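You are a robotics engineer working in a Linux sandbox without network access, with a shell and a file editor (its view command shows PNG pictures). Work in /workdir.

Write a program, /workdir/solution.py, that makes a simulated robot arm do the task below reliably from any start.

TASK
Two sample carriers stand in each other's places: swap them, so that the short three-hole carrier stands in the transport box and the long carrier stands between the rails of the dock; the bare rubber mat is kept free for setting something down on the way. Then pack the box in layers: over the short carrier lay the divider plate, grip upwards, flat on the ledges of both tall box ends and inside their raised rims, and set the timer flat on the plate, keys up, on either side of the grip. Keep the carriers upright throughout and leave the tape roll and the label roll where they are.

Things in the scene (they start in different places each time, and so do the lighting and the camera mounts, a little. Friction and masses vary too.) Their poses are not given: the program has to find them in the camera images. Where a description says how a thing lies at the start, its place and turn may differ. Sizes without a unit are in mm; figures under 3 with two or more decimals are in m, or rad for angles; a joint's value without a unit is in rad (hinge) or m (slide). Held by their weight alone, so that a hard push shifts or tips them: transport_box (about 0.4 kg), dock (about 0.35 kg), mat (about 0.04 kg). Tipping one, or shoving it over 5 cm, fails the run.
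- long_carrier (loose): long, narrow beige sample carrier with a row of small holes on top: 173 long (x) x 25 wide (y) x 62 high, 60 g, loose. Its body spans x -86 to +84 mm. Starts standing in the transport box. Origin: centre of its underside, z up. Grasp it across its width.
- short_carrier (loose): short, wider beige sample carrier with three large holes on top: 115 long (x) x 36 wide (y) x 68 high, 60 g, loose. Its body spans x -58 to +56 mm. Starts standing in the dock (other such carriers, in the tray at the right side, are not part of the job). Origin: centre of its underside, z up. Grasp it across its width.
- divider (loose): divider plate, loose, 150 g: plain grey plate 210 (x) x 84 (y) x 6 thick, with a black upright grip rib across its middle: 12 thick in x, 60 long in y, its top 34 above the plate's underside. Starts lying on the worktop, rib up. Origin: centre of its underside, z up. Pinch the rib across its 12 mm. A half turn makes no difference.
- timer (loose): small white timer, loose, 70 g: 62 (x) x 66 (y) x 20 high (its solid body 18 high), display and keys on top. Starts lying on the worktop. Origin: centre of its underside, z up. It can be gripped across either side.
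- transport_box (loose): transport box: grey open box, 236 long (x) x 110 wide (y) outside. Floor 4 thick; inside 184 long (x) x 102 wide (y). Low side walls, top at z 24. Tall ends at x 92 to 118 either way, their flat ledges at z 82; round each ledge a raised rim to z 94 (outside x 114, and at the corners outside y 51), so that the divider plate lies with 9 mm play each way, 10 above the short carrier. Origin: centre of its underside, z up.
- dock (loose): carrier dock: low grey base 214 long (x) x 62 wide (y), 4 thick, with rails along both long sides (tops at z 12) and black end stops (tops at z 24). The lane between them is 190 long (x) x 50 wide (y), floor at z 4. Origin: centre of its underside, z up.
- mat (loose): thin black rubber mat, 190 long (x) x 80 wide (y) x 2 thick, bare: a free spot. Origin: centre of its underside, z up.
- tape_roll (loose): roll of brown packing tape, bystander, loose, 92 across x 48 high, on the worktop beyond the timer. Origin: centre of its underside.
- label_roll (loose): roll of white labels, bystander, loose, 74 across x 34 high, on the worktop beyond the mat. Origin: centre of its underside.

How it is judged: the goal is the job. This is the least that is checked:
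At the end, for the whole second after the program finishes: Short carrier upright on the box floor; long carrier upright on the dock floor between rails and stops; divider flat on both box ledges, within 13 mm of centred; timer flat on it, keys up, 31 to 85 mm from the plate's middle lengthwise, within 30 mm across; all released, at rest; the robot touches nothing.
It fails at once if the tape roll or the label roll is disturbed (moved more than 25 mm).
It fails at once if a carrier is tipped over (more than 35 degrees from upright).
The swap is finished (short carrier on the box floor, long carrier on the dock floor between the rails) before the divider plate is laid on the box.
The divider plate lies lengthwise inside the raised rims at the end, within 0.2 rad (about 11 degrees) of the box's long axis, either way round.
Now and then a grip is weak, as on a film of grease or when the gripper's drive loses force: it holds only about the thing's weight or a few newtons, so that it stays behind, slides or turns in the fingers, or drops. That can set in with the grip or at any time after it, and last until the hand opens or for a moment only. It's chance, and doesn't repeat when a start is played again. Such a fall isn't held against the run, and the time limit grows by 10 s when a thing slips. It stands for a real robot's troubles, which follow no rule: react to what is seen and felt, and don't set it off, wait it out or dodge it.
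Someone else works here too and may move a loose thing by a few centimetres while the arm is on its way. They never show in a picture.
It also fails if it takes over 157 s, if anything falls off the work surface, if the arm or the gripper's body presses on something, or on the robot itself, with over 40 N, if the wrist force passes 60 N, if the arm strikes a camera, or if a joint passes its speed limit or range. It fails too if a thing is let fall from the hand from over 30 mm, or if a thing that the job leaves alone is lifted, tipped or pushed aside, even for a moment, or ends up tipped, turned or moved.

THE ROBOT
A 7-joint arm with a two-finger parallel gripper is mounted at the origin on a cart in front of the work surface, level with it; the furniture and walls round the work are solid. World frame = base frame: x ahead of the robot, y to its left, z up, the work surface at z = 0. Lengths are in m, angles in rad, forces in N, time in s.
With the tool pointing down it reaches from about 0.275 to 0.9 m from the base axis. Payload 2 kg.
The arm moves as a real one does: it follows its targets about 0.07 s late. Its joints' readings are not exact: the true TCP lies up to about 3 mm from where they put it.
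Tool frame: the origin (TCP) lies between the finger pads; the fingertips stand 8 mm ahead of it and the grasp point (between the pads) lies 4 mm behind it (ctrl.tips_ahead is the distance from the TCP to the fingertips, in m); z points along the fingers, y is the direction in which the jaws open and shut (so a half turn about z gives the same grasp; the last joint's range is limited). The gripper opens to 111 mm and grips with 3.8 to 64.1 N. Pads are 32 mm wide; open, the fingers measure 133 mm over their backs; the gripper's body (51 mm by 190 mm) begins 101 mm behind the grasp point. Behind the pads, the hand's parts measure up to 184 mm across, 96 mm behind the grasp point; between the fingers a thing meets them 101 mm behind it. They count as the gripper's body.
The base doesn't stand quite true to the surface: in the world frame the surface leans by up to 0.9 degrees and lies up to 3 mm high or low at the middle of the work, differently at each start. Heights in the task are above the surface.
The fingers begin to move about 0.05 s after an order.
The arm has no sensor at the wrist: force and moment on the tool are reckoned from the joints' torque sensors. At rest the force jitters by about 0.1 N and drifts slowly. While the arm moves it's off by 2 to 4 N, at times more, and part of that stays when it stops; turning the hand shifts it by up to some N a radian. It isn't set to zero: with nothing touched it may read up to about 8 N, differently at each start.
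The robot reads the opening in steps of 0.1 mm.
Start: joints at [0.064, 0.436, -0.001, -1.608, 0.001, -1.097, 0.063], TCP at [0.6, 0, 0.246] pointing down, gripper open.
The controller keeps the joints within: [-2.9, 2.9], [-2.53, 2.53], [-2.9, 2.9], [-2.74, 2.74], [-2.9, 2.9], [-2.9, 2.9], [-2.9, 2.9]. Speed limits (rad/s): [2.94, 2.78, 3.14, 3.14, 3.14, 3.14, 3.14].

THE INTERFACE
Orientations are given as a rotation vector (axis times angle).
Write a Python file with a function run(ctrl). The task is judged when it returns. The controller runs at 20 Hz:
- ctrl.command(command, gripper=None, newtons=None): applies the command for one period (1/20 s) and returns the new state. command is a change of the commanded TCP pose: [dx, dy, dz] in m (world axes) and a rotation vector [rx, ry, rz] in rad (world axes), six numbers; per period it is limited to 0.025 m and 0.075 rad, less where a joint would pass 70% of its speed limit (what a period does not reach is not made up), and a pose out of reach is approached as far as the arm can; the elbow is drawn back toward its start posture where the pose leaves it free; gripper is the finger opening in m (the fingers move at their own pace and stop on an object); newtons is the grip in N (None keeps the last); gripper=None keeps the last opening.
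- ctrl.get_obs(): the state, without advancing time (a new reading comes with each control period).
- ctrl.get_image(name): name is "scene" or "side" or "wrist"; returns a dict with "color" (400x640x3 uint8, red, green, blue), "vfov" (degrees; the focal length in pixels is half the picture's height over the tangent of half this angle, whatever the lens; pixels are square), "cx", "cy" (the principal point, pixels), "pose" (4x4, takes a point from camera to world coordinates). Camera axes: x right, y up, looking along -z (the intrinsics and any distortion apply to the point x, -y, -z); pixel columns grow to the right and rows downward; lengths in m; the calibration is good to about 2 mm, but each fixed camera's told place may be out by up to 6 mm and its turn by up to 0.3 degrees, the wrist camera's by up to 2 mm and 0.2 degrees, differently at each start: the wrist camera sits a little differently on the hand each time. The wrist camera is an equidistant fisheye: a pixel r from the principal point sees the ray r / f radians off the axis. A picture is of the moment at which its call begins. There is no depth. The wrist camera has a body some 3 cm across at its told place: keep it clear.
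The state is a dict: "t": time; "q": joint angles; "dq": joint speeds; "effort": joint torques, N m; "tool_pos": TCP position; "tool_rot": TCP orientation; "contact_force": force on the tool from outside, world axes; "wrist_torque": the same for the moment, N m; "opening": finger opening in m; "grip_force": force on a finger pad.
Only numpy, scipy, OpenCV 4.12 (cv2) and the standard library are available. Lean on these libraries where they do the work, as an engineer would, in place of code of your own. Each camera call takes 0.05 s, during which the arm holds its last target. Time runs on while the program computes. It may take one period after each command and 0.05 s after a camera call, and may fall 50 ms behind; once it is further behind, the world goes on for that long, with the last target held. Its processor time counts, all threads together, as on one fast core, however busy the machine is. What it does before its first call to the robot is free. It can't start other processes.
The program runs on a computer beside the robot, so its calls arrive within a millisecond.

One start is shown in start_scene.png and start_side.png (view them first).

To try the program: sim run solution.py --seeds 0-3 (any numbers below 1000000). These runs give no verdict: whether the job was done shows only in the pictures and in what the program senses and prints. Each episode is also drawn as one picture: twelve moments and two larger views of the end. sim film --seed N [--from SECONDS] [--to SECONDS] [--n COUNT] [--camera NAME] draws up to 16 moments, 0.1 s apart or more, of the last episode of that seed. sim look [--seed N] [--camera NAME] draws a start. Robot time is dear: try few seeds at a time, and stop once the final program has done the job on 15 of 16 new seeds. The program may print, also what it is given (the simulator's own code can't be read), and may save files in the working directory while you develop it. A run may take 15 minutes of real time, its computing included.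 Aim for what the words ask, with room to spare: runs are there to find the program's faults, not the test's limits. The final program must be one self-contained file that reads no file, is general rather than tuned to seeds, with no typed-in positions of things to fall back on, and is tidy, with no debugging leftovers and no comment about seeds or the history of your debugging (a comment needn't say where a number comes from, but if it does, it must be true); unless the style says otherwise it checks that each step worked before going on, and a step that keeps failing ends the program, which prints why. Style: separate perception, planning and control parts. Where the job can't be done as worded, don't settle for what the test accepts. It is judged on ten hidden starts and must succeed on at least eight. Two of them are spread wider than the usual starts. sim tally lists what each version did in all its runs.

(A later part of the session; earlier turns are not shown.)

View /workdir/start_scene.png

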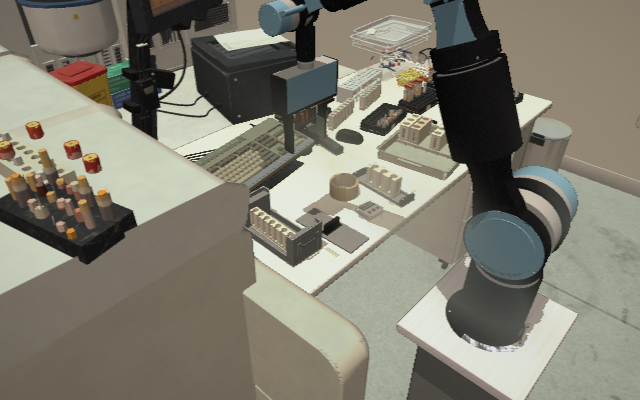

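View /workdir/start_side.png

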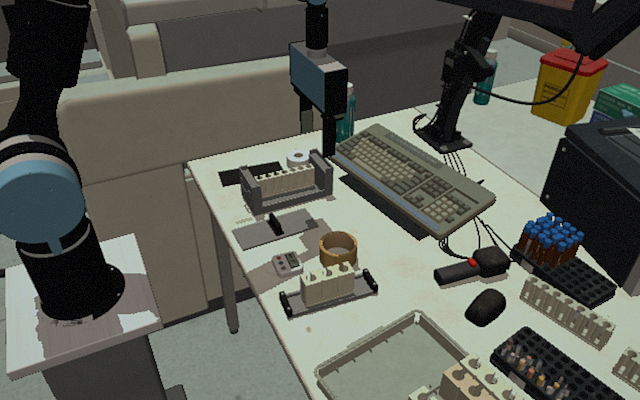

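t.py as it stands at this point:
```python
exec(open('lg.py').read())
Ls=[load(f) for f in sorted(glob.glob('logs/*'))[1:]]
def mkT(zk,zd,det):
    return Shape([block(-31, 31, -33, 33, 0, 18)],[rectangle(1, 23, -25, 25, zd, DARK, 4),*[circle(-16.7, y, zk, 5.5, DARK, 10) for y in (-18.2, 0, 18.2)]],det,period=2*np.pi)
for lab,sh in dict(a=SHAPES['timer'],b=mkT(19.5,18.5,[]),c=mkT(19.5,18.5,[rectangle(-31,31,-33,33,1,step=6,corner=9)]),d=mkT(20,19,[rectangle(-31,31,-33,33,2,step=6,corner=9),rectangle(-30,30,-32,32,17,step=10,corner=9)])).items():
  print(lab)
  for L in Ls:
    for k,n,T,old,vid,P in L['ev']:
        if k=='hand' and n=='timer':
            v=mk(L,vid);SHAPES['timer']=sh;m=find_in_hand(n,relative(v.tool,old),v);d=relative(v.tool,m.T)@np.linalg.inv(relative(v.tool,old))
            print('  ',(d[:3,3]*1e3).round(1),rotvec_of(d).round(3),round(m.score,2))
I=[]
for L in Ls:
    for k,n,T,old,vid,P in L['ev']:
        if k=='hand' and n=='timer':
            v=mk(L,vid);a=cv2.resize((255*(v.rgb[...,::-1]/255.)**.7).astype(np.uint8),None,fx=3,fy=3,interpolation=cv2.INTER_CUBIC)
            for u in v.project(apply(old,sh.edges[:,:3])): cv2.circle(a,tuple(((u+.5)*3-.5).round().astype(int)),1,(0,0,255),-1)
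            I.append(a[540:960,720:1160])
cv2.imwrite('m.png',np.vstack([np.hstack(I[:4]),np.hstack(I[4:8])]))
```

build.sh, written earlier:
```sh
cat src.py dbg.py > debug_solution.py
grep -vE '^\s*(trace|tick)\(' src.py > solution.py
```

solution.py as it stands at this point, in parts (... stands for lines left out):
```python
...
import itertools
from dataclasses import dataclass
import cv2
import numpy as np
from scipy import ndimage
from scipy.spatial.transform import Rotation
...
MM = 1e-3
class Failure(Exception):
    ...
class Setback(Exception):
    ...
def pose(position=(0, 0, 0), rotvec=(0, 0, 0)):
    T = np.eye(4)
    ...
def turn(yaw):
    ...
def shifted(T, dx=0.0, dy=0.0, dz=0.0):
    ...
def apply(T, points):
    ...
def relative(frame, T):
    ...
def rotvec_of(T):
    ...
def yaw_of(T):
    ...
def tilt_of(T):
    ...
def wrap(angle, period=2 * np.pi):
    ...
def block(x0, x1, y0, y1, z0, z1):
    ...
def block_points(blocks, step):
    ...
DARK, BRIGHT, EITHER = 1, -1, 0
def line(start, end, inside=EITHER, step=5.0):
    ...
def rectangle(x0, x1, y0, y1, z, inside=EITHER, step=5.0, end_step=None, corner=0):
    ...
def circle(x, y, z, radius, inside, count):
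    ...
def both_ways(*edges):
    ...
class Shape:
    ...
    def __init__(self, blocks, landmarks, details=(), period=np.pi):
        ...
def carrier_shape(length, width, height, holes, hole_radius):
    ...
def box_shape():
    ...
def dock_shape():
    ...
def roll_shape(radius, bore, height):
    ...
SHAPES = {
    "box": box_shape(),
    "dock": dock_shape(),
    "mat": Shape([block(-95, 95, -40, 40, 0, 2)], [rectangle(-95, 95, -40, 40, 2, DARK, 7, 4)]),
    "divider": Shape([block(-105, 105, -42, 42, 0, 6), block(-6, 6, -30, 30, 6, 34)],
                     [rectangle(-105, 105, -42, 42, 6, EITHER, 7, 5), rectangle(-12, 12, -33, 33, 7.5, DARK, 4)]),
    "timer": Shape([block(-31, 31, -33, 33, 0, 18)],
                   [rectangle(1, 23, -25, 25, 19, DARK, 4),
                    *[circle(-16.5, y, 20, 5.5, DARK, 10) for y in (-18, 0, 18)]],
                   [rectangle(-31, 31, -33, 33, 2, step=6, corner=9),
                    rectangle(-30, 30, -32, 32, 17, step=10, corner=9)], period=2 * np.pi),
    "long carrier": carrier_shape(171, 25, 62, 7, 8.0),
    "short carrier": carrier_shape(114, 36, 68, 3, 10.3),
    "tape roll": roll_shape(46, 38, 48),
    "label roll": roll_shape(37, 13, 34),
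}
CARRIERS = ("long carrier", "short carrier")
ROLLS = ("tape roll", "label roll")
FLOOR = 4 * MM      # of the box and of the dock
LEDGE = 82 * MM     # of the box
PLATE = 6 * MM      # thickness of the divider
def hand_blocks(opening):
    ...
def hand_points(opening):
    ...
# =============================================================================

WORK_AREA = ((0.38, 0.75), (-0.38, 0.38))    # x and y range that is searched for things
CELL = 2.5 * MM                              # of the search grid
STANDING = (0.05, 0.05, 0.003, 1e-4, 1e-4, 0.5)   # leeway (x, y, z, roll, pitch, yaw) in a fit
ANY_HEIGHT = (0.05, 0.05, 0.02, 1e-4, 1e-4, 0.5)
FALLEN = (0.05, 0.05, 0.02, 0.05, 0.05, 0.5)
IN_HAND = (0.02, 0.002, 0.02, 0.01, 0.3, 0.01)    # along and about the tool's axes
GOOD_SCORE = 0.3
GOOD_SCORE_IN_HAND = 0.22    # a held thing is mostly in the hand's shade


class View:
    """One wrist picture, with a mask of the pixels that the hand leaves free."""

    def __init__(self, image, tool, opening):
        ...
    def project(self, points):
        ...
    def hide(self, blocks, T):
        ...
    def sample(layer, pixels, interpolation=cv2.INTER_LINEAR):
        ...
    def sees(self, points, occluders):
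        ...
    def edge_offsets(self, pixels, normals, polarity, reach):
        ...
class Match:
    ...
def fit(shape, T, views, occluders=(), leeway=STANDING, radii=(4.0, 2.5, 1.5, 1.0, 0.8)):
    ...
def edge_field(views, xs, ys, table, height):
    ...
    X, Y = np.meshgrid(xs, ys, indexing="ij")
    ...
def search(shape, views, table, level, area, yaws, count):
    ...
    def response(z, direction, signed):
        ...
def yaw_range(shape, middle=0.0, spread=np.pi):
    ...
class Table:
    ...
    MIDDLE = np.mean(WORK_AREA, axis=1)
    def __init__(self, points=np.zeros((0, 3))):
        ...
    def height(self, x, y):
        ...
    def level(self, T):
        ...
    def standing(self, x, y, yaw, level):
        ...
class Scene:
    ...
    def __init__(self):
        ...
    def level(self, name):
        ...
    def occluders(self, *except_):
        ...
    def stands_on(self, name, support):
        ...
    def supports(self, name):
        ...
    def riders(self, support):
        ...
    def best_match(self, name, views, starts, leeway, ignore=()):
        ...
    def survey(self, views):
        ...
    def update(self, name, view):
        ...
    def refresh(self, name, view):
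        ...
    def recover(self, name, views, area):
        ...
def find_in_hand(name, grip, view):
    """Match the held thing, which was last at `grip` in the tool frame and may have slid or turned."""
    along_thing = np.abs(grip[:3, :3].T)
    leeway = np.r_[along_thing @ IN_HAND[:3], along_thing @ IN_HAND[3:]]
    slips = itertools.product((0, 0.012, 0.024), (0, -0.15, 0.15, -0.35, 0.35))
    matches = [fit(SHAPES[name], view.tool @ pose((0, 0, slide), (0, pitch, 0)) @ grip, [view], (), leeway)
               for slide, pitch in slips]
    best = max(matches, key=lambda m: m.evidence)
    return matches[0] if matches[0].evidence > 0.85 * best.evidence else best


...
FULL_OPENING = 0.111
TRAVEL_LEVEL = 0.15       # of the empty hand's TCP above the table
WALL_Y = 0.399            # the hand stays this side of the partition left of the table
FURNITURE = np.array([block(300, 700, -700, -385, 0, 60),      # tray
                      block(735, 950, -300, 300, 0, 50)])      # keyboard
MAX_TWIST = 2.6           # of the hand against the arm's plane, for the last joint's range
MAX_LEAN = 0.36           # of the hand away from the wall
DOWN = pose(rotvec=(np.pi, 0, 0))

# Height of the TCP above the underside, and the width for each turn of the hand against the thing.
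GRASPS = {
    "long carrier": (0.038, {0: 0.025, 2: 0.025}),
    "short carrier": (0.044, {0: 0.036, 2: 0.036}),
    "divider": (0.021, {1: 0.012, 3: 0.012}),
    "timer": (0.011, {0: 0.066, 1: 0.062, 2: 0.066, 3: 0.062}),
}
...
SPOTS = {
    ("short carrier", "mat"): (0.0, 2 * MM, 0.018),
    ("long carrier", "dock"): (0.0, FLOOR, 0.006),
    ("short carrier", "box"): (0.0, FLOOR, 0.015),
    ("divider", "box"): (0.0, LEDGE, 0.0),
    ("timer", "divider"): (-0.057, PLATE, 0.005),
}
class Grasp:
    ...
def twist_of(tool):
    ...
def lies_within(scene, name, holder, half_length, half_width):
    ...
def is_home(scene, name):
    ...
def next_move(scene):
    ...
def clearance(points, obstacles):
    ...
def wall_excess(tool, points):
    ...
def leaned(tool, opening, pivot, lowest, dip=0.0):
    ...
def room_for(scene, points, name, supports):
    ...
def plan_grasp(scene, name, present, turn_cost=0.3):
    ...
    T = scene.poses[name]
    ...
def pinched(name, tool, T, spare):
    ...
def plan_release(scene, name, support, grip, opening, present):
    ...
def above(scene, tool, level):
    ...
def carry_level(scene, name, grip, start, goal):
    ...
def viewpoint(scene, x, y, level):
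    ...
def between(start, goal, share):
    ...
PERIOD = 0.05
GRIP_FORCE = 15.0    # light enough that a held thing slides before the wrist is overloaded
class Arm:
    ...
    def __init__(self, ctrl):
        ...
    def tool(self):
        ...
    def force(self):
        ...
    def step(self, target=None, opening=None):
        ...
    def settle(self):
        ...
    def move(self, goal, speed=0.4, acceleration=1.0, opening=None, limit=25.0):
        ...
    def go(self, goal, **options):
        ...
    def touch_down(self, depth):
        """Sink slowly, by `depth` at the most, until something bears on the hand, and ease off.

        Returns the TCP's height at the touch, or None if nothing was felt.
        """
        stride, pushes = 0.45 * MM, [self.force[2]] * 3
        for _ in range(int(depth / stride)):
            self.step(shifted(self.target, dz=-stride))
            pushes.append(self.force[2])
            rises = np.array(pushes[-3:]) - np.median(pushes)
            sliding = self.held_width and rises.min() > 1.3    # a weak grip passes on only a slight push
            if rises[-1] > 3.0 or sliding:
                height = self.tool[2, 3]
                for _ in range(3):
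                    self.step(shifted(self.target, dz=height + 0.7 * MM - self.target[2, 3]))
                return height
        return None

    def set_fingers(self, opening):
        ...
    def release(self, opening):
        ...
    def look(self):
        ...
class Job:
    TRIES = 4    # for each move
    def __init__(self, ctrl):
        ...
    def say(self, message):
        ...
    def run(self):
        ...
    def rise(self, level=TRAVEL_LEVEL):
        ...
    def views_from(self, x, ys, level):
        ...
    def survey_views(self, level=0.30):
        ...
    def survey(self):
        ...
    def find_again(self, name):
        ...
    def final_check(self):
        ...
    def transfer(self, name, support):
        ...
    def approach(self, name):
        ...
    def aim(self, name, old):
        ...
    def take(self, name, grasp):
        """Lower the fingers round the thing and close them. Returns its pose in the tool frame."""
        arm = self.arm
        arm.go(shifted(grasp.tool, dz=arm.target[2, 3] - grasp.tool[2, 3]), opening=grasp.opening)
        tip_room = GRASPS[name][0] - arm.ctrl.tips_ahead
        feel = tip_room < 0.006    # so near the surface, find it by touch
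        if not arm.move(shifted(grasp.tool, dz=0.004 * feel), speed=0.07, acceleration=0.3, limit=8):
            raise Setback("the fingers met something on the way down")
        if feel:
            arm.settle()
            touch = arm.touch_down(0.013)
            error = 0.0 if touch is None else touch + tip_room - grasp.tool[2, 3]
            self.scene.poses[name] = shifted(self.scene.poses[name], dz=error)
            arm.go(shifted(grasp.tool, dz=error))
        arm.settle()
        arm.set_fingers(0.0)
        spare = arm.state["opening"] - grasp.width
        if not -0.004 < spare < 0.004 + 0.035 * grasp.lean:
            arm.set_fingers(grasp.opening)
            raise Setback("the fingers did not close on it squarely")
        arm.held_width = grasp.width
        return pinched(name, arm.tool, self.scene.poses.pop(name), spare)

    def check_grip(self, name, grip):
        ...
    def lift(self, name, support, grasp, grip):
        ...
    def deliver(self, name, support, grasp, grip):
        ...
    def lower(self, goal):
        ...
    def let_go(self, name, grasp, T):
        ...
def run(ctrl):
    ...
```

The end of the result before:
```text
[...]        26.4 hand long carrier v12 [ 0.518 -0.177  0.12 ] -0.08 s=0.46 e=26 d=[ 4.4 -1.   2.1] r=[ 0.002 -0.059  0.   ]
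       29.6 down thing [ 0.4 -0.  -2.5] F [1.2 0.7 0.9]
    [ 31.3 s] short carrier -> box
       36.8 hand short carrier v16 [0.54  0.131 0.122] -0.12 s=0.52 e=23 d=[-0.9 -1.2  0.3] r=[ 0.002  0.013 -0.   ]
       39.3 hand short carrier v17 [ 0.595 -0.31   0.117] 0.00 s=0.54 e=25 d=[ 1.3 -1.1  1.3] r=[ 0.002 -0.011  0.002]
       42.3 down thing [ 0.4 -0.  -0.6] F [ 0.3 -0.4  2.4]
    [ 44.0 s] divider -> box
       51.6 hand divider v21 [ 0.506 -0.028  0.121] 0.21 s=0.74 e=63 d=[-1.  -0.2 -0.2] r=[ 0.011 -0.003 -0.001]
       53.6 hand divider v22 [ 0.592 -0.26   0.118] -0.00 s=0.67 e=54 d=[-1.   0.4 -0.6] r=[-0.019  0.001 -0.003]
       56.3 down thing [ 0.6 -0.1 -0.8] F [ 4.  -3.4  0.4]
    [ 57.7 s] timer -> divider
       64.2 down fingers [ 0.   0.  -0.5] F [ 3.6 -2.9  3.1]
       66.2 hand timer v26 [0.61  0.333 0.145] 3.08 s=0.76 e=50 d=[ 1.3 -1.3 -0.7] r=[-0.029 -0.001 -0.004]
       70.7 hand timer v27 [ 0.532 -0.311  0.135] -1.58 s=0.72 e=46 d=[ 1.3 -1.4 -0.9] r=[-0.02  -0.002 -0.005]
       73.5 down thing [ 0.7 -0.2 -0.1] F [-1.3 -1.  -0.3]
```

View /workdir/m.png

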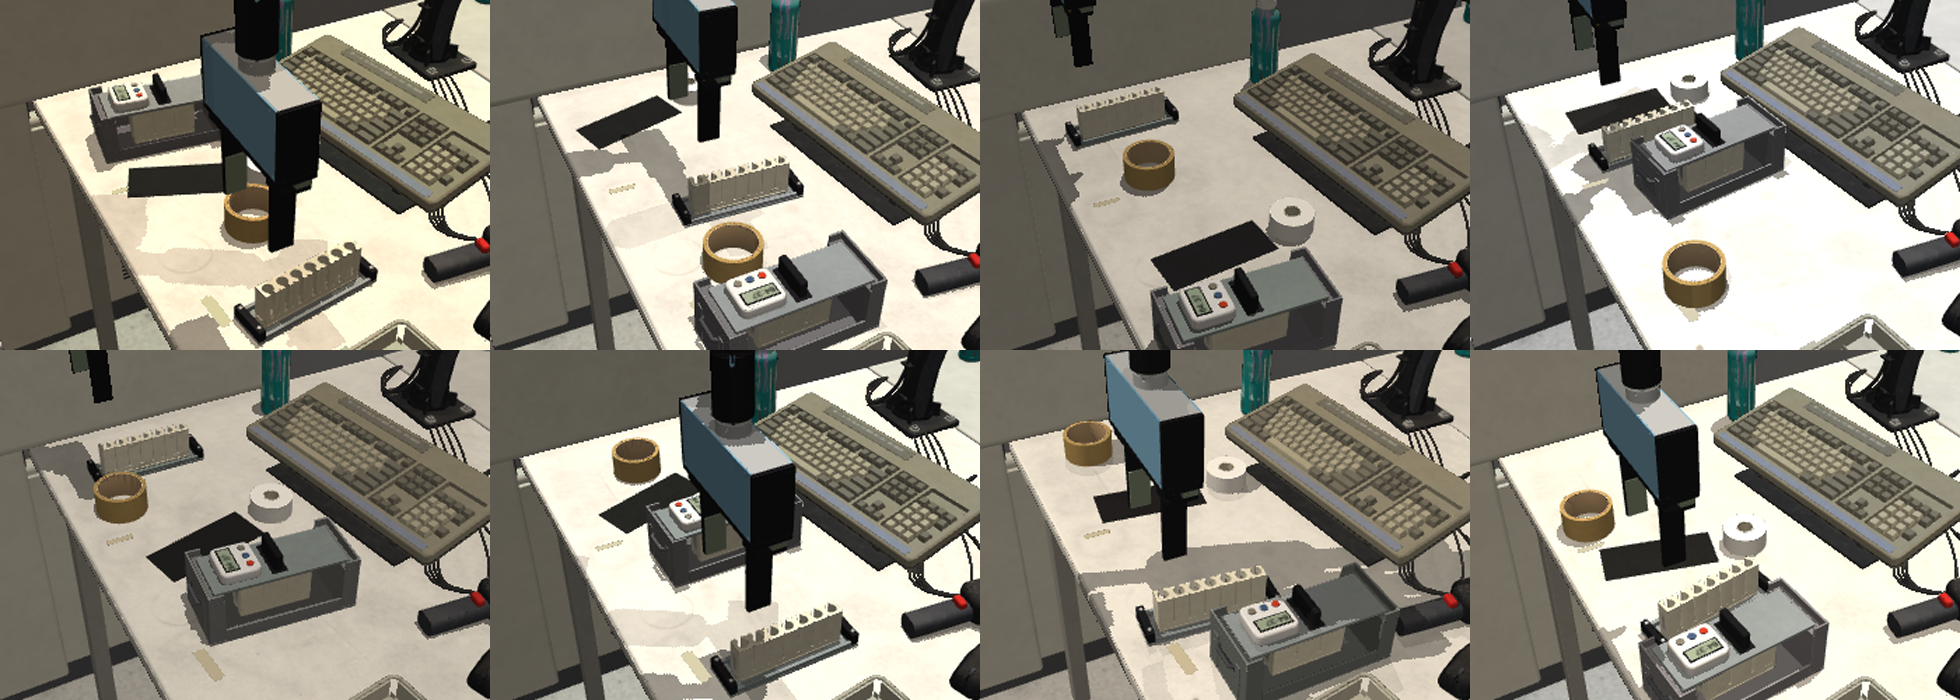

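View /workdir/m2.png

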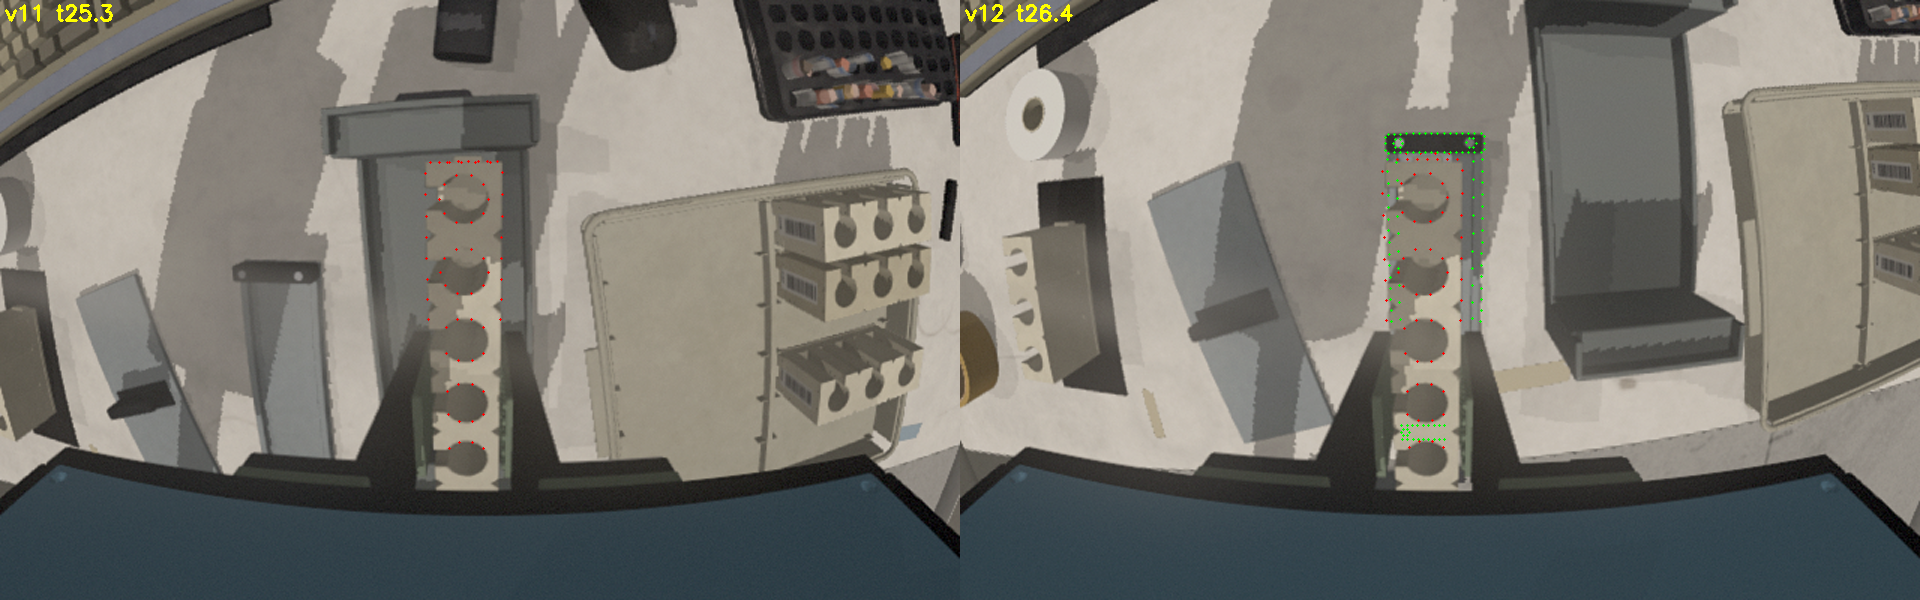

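```bash
cd /workdir; python3 - <<'E'
exec(open('ed.py').read())
rep("IN_HAND = (0.02, 0.002, 0.02, 0.01, 0.3, 0.01)    # along and about the tool's axes\n",
"SLID = (0.02, 0.002, 0.02, 0.01, 0.003, 0.01)     # of a held thing, along and about the tool's axes\nTURNED = (0.02, 0.002, 0.02, 0.01, 0.3, 0.01)\n")
span("    along_thing = ","\n\n# ====",'''    to_thing = np.kron(np.eye(2), np.abs(grip[:3, :3].T))

    def best(leeway, pitches):
        starts = [view.tool @ pose((0, 0, slide), (0, pitch, 0)) @ grip
                  for slide, pitch in itertools.product((0, 0.012, 0.024), pitches)]
        return max((fit(SHAPES[name], T, [view], (), to_thing @ leeway) for T in starts), key=lambda m: m.evidence)

    # A turn shows only faintly from above, so it is believed only on clear evidence.
    slid, turned = best(SLID, [0]), best(TURNED, (0, -0.15, 0.15, -0.35, 0.35))
    return turned if turned.evidence > slid.evidence + 0.15 * abs(slid.evidence) else slid
''')
rep("stride, pushes = 0.45 * MM, [self.force[2]] * 3","stride = (0.45 if self.held_width else 0.25) * MM    # bare fingertips have no give\n        pushes = [self.force[2]] * 3")
rep("arm.touch_down(0.013)","arm.touch_down(0.012)")
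save()
E
sh build.sh; cat > t.py <<'E'
exec(open('lg.py').read())
import collections
R=collections.defaultdict(list)
for f in sorted(glob.glob('logs/*'))[5:]:
    L=load(f)
    for k,n,T,old,vid,P in L['ev']:
        if k=='hand':
            v=mk(L,vid);g=relative(v.tool,old);m=find_in_hand(n,g,v);d=relative(old,m.T)
            # pretend the grip was believed wrong by a slide and a turn: the true pose must be found again
            g2=pose((0,0,-0.01))@pose(rotvec=(0,0.22,0))@g;m2=find_in_hand(n,g2,v);d2=relative(m.T,m2.T)
            R[n].append([*(d[:3,3]*1e3),np.linalg.norm(rotvec_of(d)),m.score,np.linalg.norm(d2[:3,3])*1e3,np.linalg.norm(rotvec_of(d2))])
for n,r in R.items(): r=np.array(r);print(n,len(r));print(' min',r.min(0),'\n med',np.median(r,0),'\n max',r.max(0))
E
OMP_NUM_THREADS=1 python3 t.py; sed -n '/^# Perception/,$p' solution.py
```

```text
short carrier 64
 min [-0.3435 -2.7574 -6.7131  0.0004  0.4771  0.1134  0.0014] 
 med [ 0.1076 -1.1332  0.3097  0.0024  0.5246  0.9527  0.0117] 
 max [0.577  0.2684 1.4643 0.005  0.5862 6.2106 0.0687]
long carrier 32
 min [-0.3645 -2.363  -0.4075  0.0006  0.4559  0.0556  0.0007] 
 med [ 0.0126 -0.9853  0.1648  0.0022  0.5417  2.9171  0.0415] 
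 max [0.302  0.3357 0.6071 0.0038 0.6212 5.8457 0.0805]
divider 32
 min [-2.8317 -1.2423 -4.2627  0.0003  0.6541  0.0402  0.0003] 
 med [-0.8262  0.0383 -0.5424  0.0022  0.7176  0.1936  0.0126] 
 max [1.3791 1.1135 0.1987 0.0463 0.7831 0.9702 0.0249]
timer 32
 min [-1.5483 -2.644  -3.141   0.0003  0.672   0.0209  0.0007] 
 med [ 0.23   -0.2924 -0.8707  0.0014  0.7499  0.4993  0.0141] 
 max [1.625  1.8981 0.7379 0.0052 0.7982 2.975  0.0522]
# Perception
# =============================================================================

WORK_AREA = ((0.38, 0.75), (-0.38, 0.38))    # x and y range that is searched for things
CELL = 2.5 * MM                              # of the search grid
STANDING = (0.05, 0.05, 0.003, 1e-4, 1e-4, 0.5)   # leeway (x, y, z, roll, pitch, yaw) in a fit
ANY_HEIGHT = (0.05, 0.05, 0.02, 1e-4, 1e-4, 0.5)
FALLEN = (0.05, 0.05, 0.02, 0.05, 0.05, 0.5)
SLID = (0.02, 0.002, 0.02, 0.01, 0.003, 0.01)     # of a held thing, along and about the tool's axes
TURNED = (0.02, 0.002, 0.02, 0.01, 0.3, 0.01)
GOOD_SCORE = 0.3
GOOD_SCORE_IN_HAND = 0.22    # a held thing is mostly in the hand's shade


class View:
    """One wrist picture, with a mask of the pixels that the hand leaves free."""

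    def __init__(self, image, tool, opening):
        self.camera, self.tool = np.array(image["pose"]), tool
        self.centre = np.array([image["cx"], image["cy"]])
        colour = image["color"]
        self.focal = colour.shape[0] / 2 / np.tan(np.radians(image["vfov"]) / 2)
        grey = cv2.cvtColor(colour.astype(np.float32), cv2.COLOR_RGB2GRAY)
        self.grey = cv2.GaussianBlur(grey + 15, (0, 0), 0.7)
        self.log_grey = np.log(cv2.blur(self.grey, (2, 2)))
        self.free = np.zeros(grey.shape, np.uint8)
        self.free[4:-4, 4:-4] = 1
        self.hide(hand_blocks(opening), tool)

    def project(self, points):
        local = (points - self.camera[:3, 3]) @ self.camera[:3, :3] * [1, -1, -1]
        radius = np.hypot(local[..., 0], local[..., 1]) + 1e-9
        scale = self.focal * np.arctan2(radius, local[..., 2]) / radius
        return self.centre + local[..., :2] * scale[..., None]

    def hide(self, blocks, T):
        for one in blocks:
            hull = cv2.convexHull(self.project(apply(T, block_points([one], 0.03))).round().astype(np.int32))
            cv2.fillConvexPoly(self.free, hull, 0)
            cv2.polylines(self.free, [hull], True, 0, 9)

    @staticmethod
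    def sample(layer, pixels, interpolation=cv2.INTER_LINEAR):
        return cv2.remap(layer, pixels.astype(np.float32), None, interpolation)

    def sees(self, points, occluders):
        """Which points are in the picture and not behind one of the (blocks, pose) occluders."""
        seen = self.sample(self.free, self.project(points)[None], cv2.INTER_NEAREST)[0] > 0
        for blocks, T in occluders:
            inverse = np.linalg.inv(T)
            start = apply(inverse, points)
            ray = apply(inverse, self.camera[:3, 3]) - start + 1e-12
            inner = blocks + np.array([[0.4 * MM], [-0.4 * MM]])
            crossings = (inner[:, :, None] - start) / ray
            enter, leave = crossings.min(1).max(-1), crossings.max(1).min(-1)
            seen &= ~((enter < leave) & (leave > 0)).any(0)
        return seen

    def edge_offsets(self, pixels, normals, polarity, reach):
        """Brightness steps along each normal: their offsets in pixels and strengths (0 to 1)."""
        steps = np.arange(-reach - 2, reach + 3.0)
        profile = pixels[:, None] + steps[:, None] * normals[:, None]
        along = normals[:, None, ::-1] * [1, -1]
        left, middle, right = (self.sample(self.grey, profile + k * along) for k in (-1, 0, 1))
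        grey = (left + middle + right) / 3
        slope = (grey[:, 2:] - grey[:, :-2]) / 2
        slope = np.where(polarity[:, None] == 0, np.abs(slope), slope * polarity[:, None])
        before, here, after = slope[:, :-2], slope[:, 1:-1], slope[:, 2:]
        aligned = here > 1.5 * np.abs(right - left)[:, 2:-2] / 2
        peak = (here > before) & (here >= after) & aligned
        offset = steps[2:-2] + np.clip((before - after) / (2 * (before - 2 * here + after) - 1e-9), -0.5, 0.5)
        contrast = here / (grey[:, 2:-2] + 1)    # as strong in the shade as in the light
        return offset, peak * contrast ** 2 / (contrast ** 2 + 0.02 ** 2)


@dataclass
class Match:
    T: np.ndarray
    score: float       # share of the edges in sight that were found
    evidence: float    # edges found, less a charge for those missed


def fit(shape, T, views, occluders=(), leeway=STANDING, radii=(4.0, 2.5, 1.5, 1.0, 0.8)):
    """Pull the shape's edges onto the pictures' edges; `radii` are the capture ranges in pixels."""
    stiffness = 1 / np.square(leeway)
    moved, found, expected = np.zeros(6), 0.0, 0
    for round_, radius in enumerate(radii):
        points = apply(T, shape.edges[:, :3])
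        if round_ in (0, 2):
            in_sight = [view.sees(points, [(shape.blocks, T), *occluders]) for view in views]
        normal_matrix, gradient = np.diag(stiffness), -stiffness * moved
        found, expected = 0.0, 0
        for view, seen in zip(views, in_sight):
            if seen.sum() < 5:
                continue
            edges = shape.edges[seen]
            probes = view.project(points[seen] + np.vstack([np.zeros(3), T[:3, :3].T])[:, None] * MM)
            pixels, per_metre = probes[0], (probes[1:] - probes[0]) / MM
            tangents = np.einsum("na,anp->np", edges[:, 3:6], per_metre)
            normals = tangents[:, ::-1] * [-1, 1] / (np.linalg.norm(tangents, axis=1)[:, None] + 1e-9)
            offsets, strengths = view.edge_offsets(pixels, normals, edges[:, 6], int(2 * radius) + 1)
            weights = strengths * np.exp(-0.5 * (offsets / radius) ** 2)
            total = weights.sum(1)
            residual = (weights * offsets).sum(1) / (total + 1e-9)
            push = np.einsum("np,anp->na", normals, per_metre)
            jacobian = np.hstack([push, np.cross(edges[:, :3], push)])
            weighted = jacobian.T * (total / (total + 0.3) / (2 * radius) ** 2)
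            normal_matrix += weighted @ jacobian
            gradient += weighted @ residual
            found += (strengths * np.exp(-0.5 * (offsets / 1.2) ** 2)).max(1).sum()
            expected += len(edges)
        step = np.linalg.solve(normal_matrix, gradient)
        moved += step
        T = T @ pose(step[:3], step[3:])
    return Match(T, found / (expected + 0.15 * len(shape.edges)), found - 0.25 * expected)


def edge_field(views, xs, ys, table, height):
    """Edge directions on a level plane, averaged over the views: signed (2) and unsigned (2)."""
    X, Y = np.meshgrid(xs, ys, indexing="ij")
    points = np.dstack([X, Y, table.height(X, Y) + height])
    field, total = np.zeros((4, *X.shape), np.float32), np.full(X.shape, 0.1, np.float32)
    for view in views:
        pixels = view.project(points)
        shade = cv2.GaussianBlur(view.sample(view.log_grey, pixels + 0.5), (0, 0), 0.6)
        gx, gy = cv2.Sobel(shade, -1, 0, 1, scale=1 / 8), cv2.Sobel(shade, -1, 1, 0, scale=1 / 8)
        square = gx ** 2 + gy ** 2 + 0.04 ** 2
        rays = points - view.camera[:3, 3]
        weight = view.sample(view.free, pixels, cv2.INTER_NEAREST) * (rays[..., 2] ** 2 / (rays ** 2).sum(-1)) ** 4
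        field += weight * [gx / np.sqrt(square), gy / np.sqrt(square), (gx ** 2 - gy ** 2) / square, 2 * gx * gy / square]
        total += weight
    return field / total


def search(shape, views, table, level, area, yaws, count):
    """The `count` most promising poses of a shape standing `level` above the table."""
    marks, directions = shape.landmarks, 24
    margin = int(np.hypot(*marks[:, :2].T).max() / CELL) + 2
    xs, ys = (np.arange(low - margin * CELL, high + margin * CELL, CELL) for low, high in area)
    nx, ny = len(xs) - 2 * margin, len(ys) - 2 * margin
    fields = {z: edge_field(views, xs, ys, table, level + z) for z in set(marks[:, 2])}
    responses = {}

    def response(z, direction, signed):
        if (z, direction, signed) not in responses:
            a, field = direction * 2 * np.pi / directions, fields[z]
            if signed:
                along = np.cos(a) * field[0] + np.sin(a) * field[1]
                value = np.maximum(along, -0.3) * np.abs(along)
            else:
                value = np.cos(2 * a) * field[2] + np.sin(2 * a) * field[3]
            responses[z, direction, signed] = np.maximum(value, -0.2).astype(np.float32)
        return responses[z, direction, signed]

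    to_brighter = np.arctan2(marks[:, 4], marks[:, 3]) - np.where(marks[:, 6] < 0, -1, 1) * np.pi / 2
    scores = np.zeros((len(yaws), nx, ny), np.float32)
    for score, yaw in zip(scores, yaws):
        cells = np.round(apply(turn(yaw), marks[:, :3])[:, :2] / CELL).astype(int) + margin
        bins = np.round((to_brighter + yaw) * directions / (2 * np.pi)).astype(int) % directions
        for (i, j), direction, z, signed in zip(cells.tolist(), bins.tolist(), marks[:, 2], marks[:, 6] != 0):
            score += response(z, direction if signed else direction % (directions // 2), signed)[i:i + nx, j:j + ny]
    best, best_yaw = scores.max(0), scores.argmax(0)
    peaks = np.argwhere(best == ndimage.maximum_filter(best, 5))
    peaks = peaks[np.argsort(-best[tuple(peaks.T)])[:count]]
    return [table.standing(xs[i + margin], ys[j + margin], yaws[best_yaw[i, j]], level) for i, j in peaks]


def yaw_range(shape, middle=0.0, spread=np.pi):
    if not shape.period:
        return [0.0]
    spread = min(spread, shape.period / 2)
    return middle + np.arange(-spread, spread, 1.6 * CELL / np.hypot(*shape.half))


class Table:
    """The work surface, as a plane in the robot's frame."""
    MIDDLE = np.mean(WORK_AREA, axis=1)

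    def __init__(self, points=np.zeros((0, 3))):
        """Fit the plane to points on it, drawn toward level where they leave it open."""
        rows = np.column_stack([np.ones(len(points)), points[:, :2] - self.MIDDLE]) / (1.5 * MM)
        rows = np.vstack([rows, np.diag([1 / 0.004, 1 / 0.01, 1 / 0.01])])
        self.offset, self.slope_x, self.slope_y = np.linalg.lstsq(
            rows, np.r_[points[:, 2] / (1.5 * MM), 0, 0, 0], rcond=None)[0]

    def height(self, x, y):
        return self.offset + self.slope_x * (x - self.MIDDLE[0]) + self.slope_y * (y - self.MIDDLE[1])

    def level(self, T):
        return T[2, 3] - self.height(*T[:2, 3])

    def standing(self, x, y, yaw, level):
        return pose((x, y, self.height(x, y) + level), (self.slope_y, -self.slope_x, 0)) @ turn(yaw)


class Scene:
    """Where the things are believed to be."""

    def __init__(self):
        self.table, self.poses = Table(), {}

    def level(self, name):
        return self.table.level(self.poses[name])

    def occluders(self, *except_):
        return [(SHAPES[name].blocks, T) for name, T in self.poses.items() if name not in except_]

    def stands_on(self, name, support):
        offset = relative(self.poses[support], self.poses[name])[:3, 3]
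        rank = list(SHAPES).index
        return rank(support) < rank(name) and offset[2] > -0.01 and (abs(offset[:2]) < SHAPES[support].half).all()

    def supports(self, name):
        return [other for other in ("box", "dock", "divider") if other in self.poses and self.stands_on(name, other)]

    def riders(self, support):
        return [name for name in self.poses if support in self.supports(name)]

    def best_match(self, name, views, starts, leeway, ignore=()):
        occluders = self.occluders(name, *ignore)
        return max((fit(SHAPES[name], T, views, occluders, leeway) for T in starts), key=lambda m: m.evidence)

    def survey(self, views):
        """Find all things, and the table's plane, in views of the whole work area."""
        levels = {name: FLOOR if name in CARRIERS else 0.0 for name in SHAPES}
        self.poses = {}
        for name in ("box", *CARRIERS, "dock", "mat", "divider", "timer", *ROLLS):
            shape = SHAPES[name]
            starts = search(shape, views, self.table, levels[name], WORK_AREA, yaw_range(shape), 6)
            match = self.best_match(name, views, starts, ANY_HEIGHT)
            if match.score >= GOOD_SCORE:
                self.poses[name] = match.T
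            elif name not in ROLLS:
                raise Setback(f"the {name} was not found")
        self.table = Table(np.array([T[:3, 3] - [0, 0, levels[name]]
                                     for name, T in self.poses.items() if name not in ROLLS]))
        for name, T in self.poses.items():
            start = self.table.standing(*T[:2, 3], yaw_of(T), levels[name])
            match = fit(SHAPES[name], start, views, self.occluders(name), STANDING, (1.5, 1.0, 0.8))
            self.poses[name] = self.table.standing(*match.T[:2, 3], yaw_of(match.T), levels[name])

    def update(self, name, view):
        """Find a thing near where it was, and take along what stands on it. Returns whether it was found."""
        shape, old = SHAPES[name], self.poses[name]
        riders = self.riders(name)
        area = [(middle - 0.06, middle + 0.06) for middle in old[:2, 3]]
        starts = search(shape, [view], self.table, self.level(name), area, yaw_range(shape, yaw_of(old), 0.5), 4)
        kept = self.best_match(name, [view], [old], STANDING, ignore=self.supports(name))
        other = self.best_match(name, [view], starts, STANDING, ignore=self.supports(name))
        match = other if other.evidence > kept.evidence + 0.05 * abs(kept.evidence) else kept
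        if match.score < GOOD_SCORE:
            return False
        for moved in (name, *riders):
            self.poses[moved] = match.T @ relative(old, self.poses[moved])
        return True

    def refresh(self, name, view):
        """Update a thing, and what it stands on, from a view. Returns whether the thing was found."""
        old = self.poses[name]
        for support in self.supports(name):
            self.update(support, view)
        self.poses[name] = old
        return self.update(name, view)

    def recover(self, name, views, area):
        """Find a thing that may have come down anywhere in the area. Returns whether it was found."""
        shape = SHAPES[name]
        levels = {"divider": (0.0, 0.024, LEDGE), "timer": (0.0, LEDGE + PLATE)}.get(name, (FLOOR, 0.018))
        starts = [T for level in levels for T in search(shape, views, self.table, level, area, yaw_range(shape), 5)]
        match = self.best_match(name, views, starts, FALLEN)
        match = self.best_match(name, views, [match.T], FALLEN)
        if match.score >= GOOD_SCORE:
            self.poses[name] = match.T
< truncated lines 290-473 >
...on: option[0])[1]


def above(scene, tool, level):
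    """The tool pose moved straight up or down to a level above the table."""
    return shifted(tool, dz=level - scene.table.level(tool))


def carry_level(scene, name, grip, start, goal):
    """The TCP level at which the held thing passes over all that is near its way."""
    outline = SHAPES[name].outline
    swept = np.vstack([apply(between(start, goal, s) @ grip, outline[::4]) for s in np.linspace(0, 1, 12)])
    swept[:, 2] = 0.003
    tops = [scene.table.level(T) + blocks[:, 1, 2].max() for blocks, T in scene.occluders()
            if clearance(swept, [(blocks, above(scene, T, 0))]) < 0.045]
    hang = max(tool[2, 3] - apply(tool @ grip, outline)[:, 2].min() for tool in (start, goal))
    return max([0.01, *tops]) + 0.022 + hang


def viewpoint(scene, x, y, level):
    """The tool pose that puts the camera about over (x, y)."""
    return above(scene, pose((x - 0.083, min(y, 0.285), 0)) @ DOWN, level)


def between(start, goal, share):
    """A tool pose on the way from start to goal; the hand turns the way the last joint allows."""
    yaws = [np.arctan2(T[1, 3], T[0, 3]) + twist_of(T) for T in (start, goal)]
    leans = [rotvec_of(turn(-yaw) @ T @ DOWN) for yaw, T in zip(yaws, (start, goal))]
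    position, yaw, lean = (a + share * (b - a) for a, b in ((start[:3, 3], goal[:3, 3]), yaws, leans))
    return pose(position, (0, 0, yaw)) @ pose(rotvec=lean) @ DOWN


# =============================================================================
# Control
# =============================================================================

PERIOD = 0.05
GRIP_FORCE = 15.0    # light enough that a held thing slides before the wrist is overloaded


class Arm:
    """Smooth and guarded motion of the hand."""

    def __init__(self, ctrl):
        self.ctrl = ctrl
        self.state = ctrl.get_obs()
        self.target = self.tool
        self.held_width = None

    @property
    def tool(self):
        return pose(self.state["tool_pos"], self.state["tool_rot"])

    @property
    def force(self):
        return np.array(self.state["contact_force"])

    def step(self, target=None, opening=None):
        """One control period toward `target` (None holds still)."""
        target = self.target if target is None else target
        change = np.r_[target[:3, 3] - self.target[:3, 3], rotvec_of(target @ np.linalg.inv(self.target))]
        self.state = self.ctrl.command(change, gripper=opening, newtons=GRIP_FORCE)
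        self.target = target
        if self.held_width and self.state["opening"] < self.held_width - 0.005:
            self.held_width = None
            raise Setback("it slipped out of the fingers")

    def settle(self):
        for _ in range(12):
            self.step()
            if np.abs(self.state["dq"]).max() < 0.02:
                break

    def move(self, goal, speed=0.4, acceleration=1.0, opening=None, limit=25.0):
        """Go to a pose, keeping clear of the wall. Returns False if a force over `limit` stopped the hand."""
        start, rest = self.target, self.force
        distance = np.linalg.norm(goal[:3, 3] - start[:3, 3])
        angle = max(abs(twist_of(goal) - twist_of(start)), np.linalg.norm(rotvec_of(relative(start, goal))))
        duration = max(1.875 * distance / speed, 1.875 * angle / 1.3, np.sqrt(5.8 * distance / acceleration), 0.2)
        hand = hand_points(self.state["opening"])
        count = int(np.ceil(duration / PERIOD))
        for u in np.arange(1, count + 1) / count:
            T = between(start, goal, u ** 3 * (10 - 15 * u + 6 * u ** 2))
            self.step(shifted(T, dy=-wall_excess(T, hand)), opening)
            if np.linalg.norm(self.force - rest) > limit:
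                self.step(self.tool)
                self.settle()
                return False
        return True

    def go(self, goal, **options):
        """Move where nothing should be in the way."""
        if not self.move(goal, **options):
            raise Setback("the hand ran into something")

    def touch_down(self, depth):
        """Sink slowly, by `depth` at the most, until something bears on the hand, and ease off.

        Returns the TCP's height at the touch, or None if nothing was felt.
        """
        stride = (0.45 if self.held_width else 0.25) * MM    # bare fingertips have no give
        pushes = [self.force[2]] * 3
        for _ in range(int(depth / stride)):
            self.step(shifted(self.target, dz=-stride))
            pushes.append(self.force[2])
            rises = np.array(pushes[-3:]) - np.median(pushes)
            sliding = self.held_width and rises.min() > 1.3    # a weak grip passes on only a slight push
            if rises[-1] > 3.0 or sliding:
                height = self.tool[2, 3]
                for _ in range(3):
                    self.step(shifted(self.target, dz=height + 0.7 * MM - self.target[2, 3]))
                return height
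        return None

    def set_fingers(self, opening):
        """Order an opening and wait until the fingers stand still."""
        seen = []
        while len(seen) < 4 or (np.ptp(seen[-3:]) > 0.3 * MM and len(seen) < 40):
            self.step(opening=opening)
            seen.append(self.state["opening"])

    def release(self, opening):
        """Part the fingers gradually, so that a thing held aslant rights itself between them."""
        self.held_width = None
        for wider in np.linspace(self.state["opening"], opening, 8):
            self.step(opening=wider)
        self.set_fingers(opening)

    def look(self):
        self.settle()
        return View(self.ctrl.get_image("wrist"), self.tool, self.state["opening"])


# =============================================================================
# The job
# =============================================================================

class Job:
    TRIES = 4    # for each move

    def __init__(self, ctrl):
        self.arm, self.scene = Arm(ctrl), Scene()

    def say(self, message):
        print(f"[{self.arm.state['t']:5.1f} s] {message}")

    def run(self):
        self.survey()
        tries = {}
        while move := next_move(self.scene) or self.final_check():
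            name, support = move
            tries[move] = tries.get(move, 0) + 1
            if tries[move] > self.TRIES:
                raise Failure(f"setting the {name} on the {support} failed {self.TRIES} times")
            self.say(f"{name} -> {support}")
            try:
                self.transfer(name, support)
            except Setback as setback:
                self.say(f"{name}: {setback}")
                if self.arm.held_width:
                    raise Failure(f"the {name} is still in the hand and cannot be set down") from None
                self.find_again(name)
        self.say("done")

    # --- looking ---

    def rise(self, level=TRAVEL_LEVEL):
        if self.scene.table.level(self.arm.target) < level - 0.005:
            self.arm.move(above(self.scene, self.arm.target, level), speed=0.3)

    def views_from(self, x, ys, level):
        views = []
        for y in ys:
            self.arm.go(viewpoint(self.scene, x, y, level), opening=FULL_OPENING)
            views.append(self.arm.look())
        return views

    def survey_views(self, level=0.30):
        return self.views_from(0.555, np.linspace(0.28, -0.28, 4), level)

    def survey(self):
        for level in (0.30, 0.25, 0.34):
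            try:
                return self.scene.survey(self.survey_views(level))
            except Setback as setback:
                self.say(setback)
        raise Failure("the things of the job could not all be found")

    def find_again(self, name):
        """After a setback: look for the thing near its last place or under the hand, then everywhere."""
        x, y = self.scene.poses.pop(name, self.arm.tool)[:2, 3]
        self.rise()
        views = self.views_from(x, (y + 0.05, min(y, 0.235) - 0.05), 0.22)
        if not (self.scene.recover(name, views, [(x - 0.1, x + 0.1), (y - 0.1, y + 0.1)])
                or self.scene.recover(name, self.survey_views(), WORK_AREA)):
            raise Failure(f"the {name} is not to be seen upright anywhere")

    def final_check(self):
        """Look once more at what was placed earlier; returns a move if one is needed."""
        self.arm.go(viewpoint(self.scene, *self.scene.poses["dock"][:2, 3], 0.2))
        if not self.scene.refresh("long carrier", self.arm.look()):
            self.find_again("long carrier")
        return next_move(self.scene)

    # --- moving a thing ---

    def transfer(self, name, support):
        grasp = self.approach(name)
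        grip = self.take(name, grasp)
        grip = self.lift(name, support, grasp, grip)
        self.deliver(name, support, grasp, grip)
        self.rise()
        self.arm.step(opening=FULL_OPENING)
        if not self.scene.refresh(name, self.arm.look()):
            raise Setback("it is not where it was set down")

    def approach(self, name):
        """Bring the open fingers just over the thing, following it if it has been moved."""
        arm, scene = self.arm, self.scene
        grasp = plan_grasp(scene, name, arm.target)
        for _ in range(4):
            self.rise()
            arm.go(above(scene, grasp.tool, TRAVEL_LEVEL), opening=FULL_OPENING)
            grasp, shift = self.aim(name, grasp)
            if shift > 0.008:
                continue
            arm.go(above(scene, grasp.tool, scene.level(name) + SHAPES[name].height + 0.02),
                   speed=0.25, acceleration=0.6, opening=grasp.opening, limit=12)
            grasp, shift = self.aim(name, grasp)
            if shift < 0.005:
                return grasp
        raise Setback("it does not keep still")

    def aim(self, name, old):
        """Plan the grasp anew from a fresh picture; also returns how far that moved it."""
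        view = self.arm.look()
        if not self.scene.refresh(name, view):
            raise Setback("it is not where it was")
        new = plan_grasp(self.scene, name, self.arm.target, turn_cost=2.5)
        change = relative(old.tool, new.tool)
        return new, np.linalg.norm(change[:3, 3]) + 0.05 * np.linalg.norm(rotvec_of(change))

    def take(self, name, grasp):
        """Lower the fingers round the thing and close them. Returns its pose in the tool frame."""
        arm = self.arm
        arm.go(shifted(grasp.tool, dz=arm.target[2, 3] - grasp.tool[2, 3]), opening=grasp.opening)
        tip_room = GRASPS[name][0] - arm.ctrl.tips_ahead
        feel = tip_room < 0.006    # so near the surface, find it by touch
        if not arm.move(shifted(grasp.tool, dz=0.004 * feel), speed=0.07, acceleration=0.3, limit=8):
            raise Setback("the fingers met something on the way down")
        if feel:
            arm.settle()
            touch = arm.touch_down(0.012)
            error = 0.0 if touch is None else touch + tip_room - grasp.tool[2, 3]
            self.scene.poses[name] = shifted(self.scene.poses[name], dz=error)
            arm.go(shifted(grasp.tool, dz=error))
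        arm.settle()
        arm.set_fingers(0.0)
        spare = arm.state["opening"] - grasp.width
        if not -0.004 < spare < 0.004 + 0.035 * grasp.lean:
            arm.set_fingers(grasp.opening)
            raise Setback("the fingers did not close on it squarely")
        arm.held_width = grasp.width
        return pinched(name, arm.tool, self.scene.poses.pop(name), spare)

    def check_grip(self, name, grip):
        """Look at the held thing. Returns its pose in the tool frame, whether it has slipped, and the view."""
        view = self.arm.look()
        match = find_in_hand(name, grip, view)
        slipped = match.score < GOOD_SCORE_IN_HAND
        if not slipped:
            change = relative(view.tool @ grip, match.T)
            slipped = np.linalg.norm(change[:3, 3]) > 0.006 or np.linalg.norm(rotvec_of(change)) > 0.08
            if slipped or abs(change[2, 3]) > 0.0025:
                grip = relative(view.tool, match.T)
        view.hide(SHAPES[name].blocks, view.tool @ grip)
        return grip, slipped, view

    def lift(self, name, support, grasp, grip):
        """Raise the thing for carrying; if the grip does not hold, put it back."""
        arm, scene = self.arm, self.scene
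        origin, stood = arm.target, arm.tool @ grip
        goal = plan_release(scene, name, support, grip, grasp.opening, arm.target)
        free = arm.move(above(scene, origin, carry_level(scene, name, grip, origin, goal)), speed=0.2)
        grip, slipped, _ = self.check_grip(name, grip)
        if slipped or not free or arm.state["grip_force"] < GRIP_FORCE / 2:
            self.lower(stood @ np.linalg.inv(grip))
            self.let_go(name, grasp, stood)
            raise Setback("the grip did not hold, so it was put back")
        return grip

    def deliver(self, name, support, grasp, grip):
        """Carry the thing over its support, following that if it has been moved, and set it down."""
        arm, scene = self.arm, self.scene
        goal = plan_release(scene, name, support, grip, grasp.opening, arm.target)
        for _ in range(5):
            self.rise(carry_level(scene, name, grip, arm.target, goal))
            expected = scene.poses[support][:2, 3]
            # The divider hides the box below it, so the hand stands back to look.
            stand = goal @ pose((-0.05 if name == "divider" else 0, 0, 0))
            free = arm.move(above(scene, stand, scene.table.level(arm.target)), speed=0.35)
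            grip, _, view = self.check_grip(name, grip)
            if not free or not scene.refresh(support, view):
                self.rise(scene.table.level(arm.target) + 0.04)
                continue
            goal = plan_release(scene, name, support, grip, grasp.opening, arm.target)
            if np.linalg.norm(scene.poses[support][:2, 3] - expected) < 0.008:
                if self.lower(goal):
                    return self.let_go(name, grasp, goal @ grip)
                self.say(f"the {name} bears too high")
        raise Failure(f"the {name} could not be seated on the {support}")

    def lower(self, goal):
        """Lower the held thing until it bears. Returns whether it got all the way down."""
        arm = self.arm
        arm.go(shifted(goal, dz=arm.target[2, 3] - goal[2, 3]), acceleration=0.6)
        if not arm.move(shifted(goal, dz=0.006), speed=0.12, acceleration=0.3, limit=8):
            return False
        arm.settle()
        arm.touch_down(0.014)
        return True

    def let_go(self, name, grasp, T):
        """Open the fingers; the thing should then stand at T."""
        table = self.scene.table
        self.arm.release(grasp.opening)
        self.scene.poses[name] = table.standing(*T[:2, 3], yaw_of(T), table.level(T))


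def run(ctrl):
    job = Job(ctrl)
    try:
        job.run()
    except (Failure, Setback) as failure:
        job.say(f"stopped: {failure}")
```

```bash
cd /workdir; python3 - <<'E'
exec(open('ed.py').read())
rep("pose((x - 0.083, min(y, 0.285), 0))","pose((x - CAMERA_AHEAD, min(y, WALL_Y - 0.115), 0))")
rep("DOWN = pose(","CAMERA_AHEAD = 0.083      # of the TCP, along the tool's x\nDOWN = pose(")
rep('''        views = self.views_from(x, (y + 0.05, min(y, 0.235) - 0.05), 0.22)''','''        left = min(y + 0.05, SURVEY_YS[0])
        views = self.views_from(x, (left, left - 0.1), 0.22)''')
rep("self.views_from(0.555, np.linspace(0.28, -0.28, 4), level)","self.views_from(SURVEY_X, SURVEY_YS, level)")
rep("DOWN = pose(","SURVEY_X, SURVEY_YS = 0.555, np.linspace(0.28, -0.28, 4)    # camera stations over the work area\nDOWN = pose(")
rep('''        field += weight * [gx / np.sqrt(square), gy / np.sqrt(square), (gx ** 2 - gy ** 2) / square, 2 * gx * gy / square]''',
'''        field += weight * ([gx * np.sqrt(square), gy * np.sqrt(square), gx ** 2 - gy ** 2, 2 * gx * gy] / square)''')
rep('''    def stands_on(self, name, support):
        offset = relative(self.poses[support], self.poses[name])[:3, 3]
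        rank = list(SHAPES).index
        return rank(support) < rank(name) and offset[2] > -0.01 and (abs(offset[:2]) < SHAPES[support].half).all()
''','''    def stands_on(self, name, support):
        if name in (support, "box", "dock", "mat"):
            return False
        offset = relative(self.poses[support], self.poses[name])[:3, 3]
        return offset[2] > -0.01 and (abs(offset[:2]) < SHAPES[support].half).all()
''')
rep("        arm.touch_down(0.014)\n","        arm.touch_down(0.014)    # a very weak grip may pass on no push at all; the next look tells\n")
save()
E
sh build.sh; awk 'length>120' solution.py; cat > t.py <<'E'
exec(open('lg.py').read())
import collections
rng=np.random.default_rng(0);R=collections.defaultdict(list)
for f in sorted(glob.glob('logs/*'))[5:]:
    L=load(f);held={vid:(n,T) for k,n,T,old,vid,P in L['ev'] if k=='hand'}
    for k,n,T,old,vid,P in L['ev']:
        if k!='update':continue
        v=mk(L,vid)
        if vid in held: v.hide(SHAPES[held[vid][0]].blocks,held[vid][1])
        S=Scene();S.poses=dict(P);rid=S.riders(n)
        a=rng.uniform(0,6.28);d=rng.uniform(.02,.04);W=shifted(T@turn(rng.uniform(-.15,.15)),d*np.cos(a),d*np.sin(a))
        for r in rid:S.poses[r]=W@relative(T,S.poses[r])
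        S.poses[n]=W;ok=S.update(n,v);e=np.linalg.norm(S.poses[n][:2,3]-T[:2,3])*1e3
        R[n,held.get(vid,[''])[0],'divider' in rid].append(e if ok else -1)
for k,r in sorted(R.items()):r=np.array(r);print(k,len(r),'lost',(r<0).sum(),'wrong',r[r>4].round())
E
OMP_NUM_THREADS=1 python3 t.py
```

```text
('box', '', False) 50 lost 0 wrong []
('box', '', True) 32 lost 0 wrong []
('box', 'divider', False) 16 lost 0 wrong []
('box', 'short carrier', False) 16 lost 0 wrong []
('box', 'timer', True) 16 lost 5 wrong []
('divider', '', False) 73 lost 0 wrong []
('divider', 'timer', False) 16 lost 0 wrong []
('dock', '', False) 66 lost 0 wrong []
('dock', 'long carrier', False) 16 lost 0 wrong []
('long carrier', '', False) 66 lost 0 wrong []
('mat', 'short carrier', False) 16 lost 0 wrong []
('short carrier', '', False) 98 lost 0 wrong []
('timer', '', False) 58 lost 0 wrong []
```

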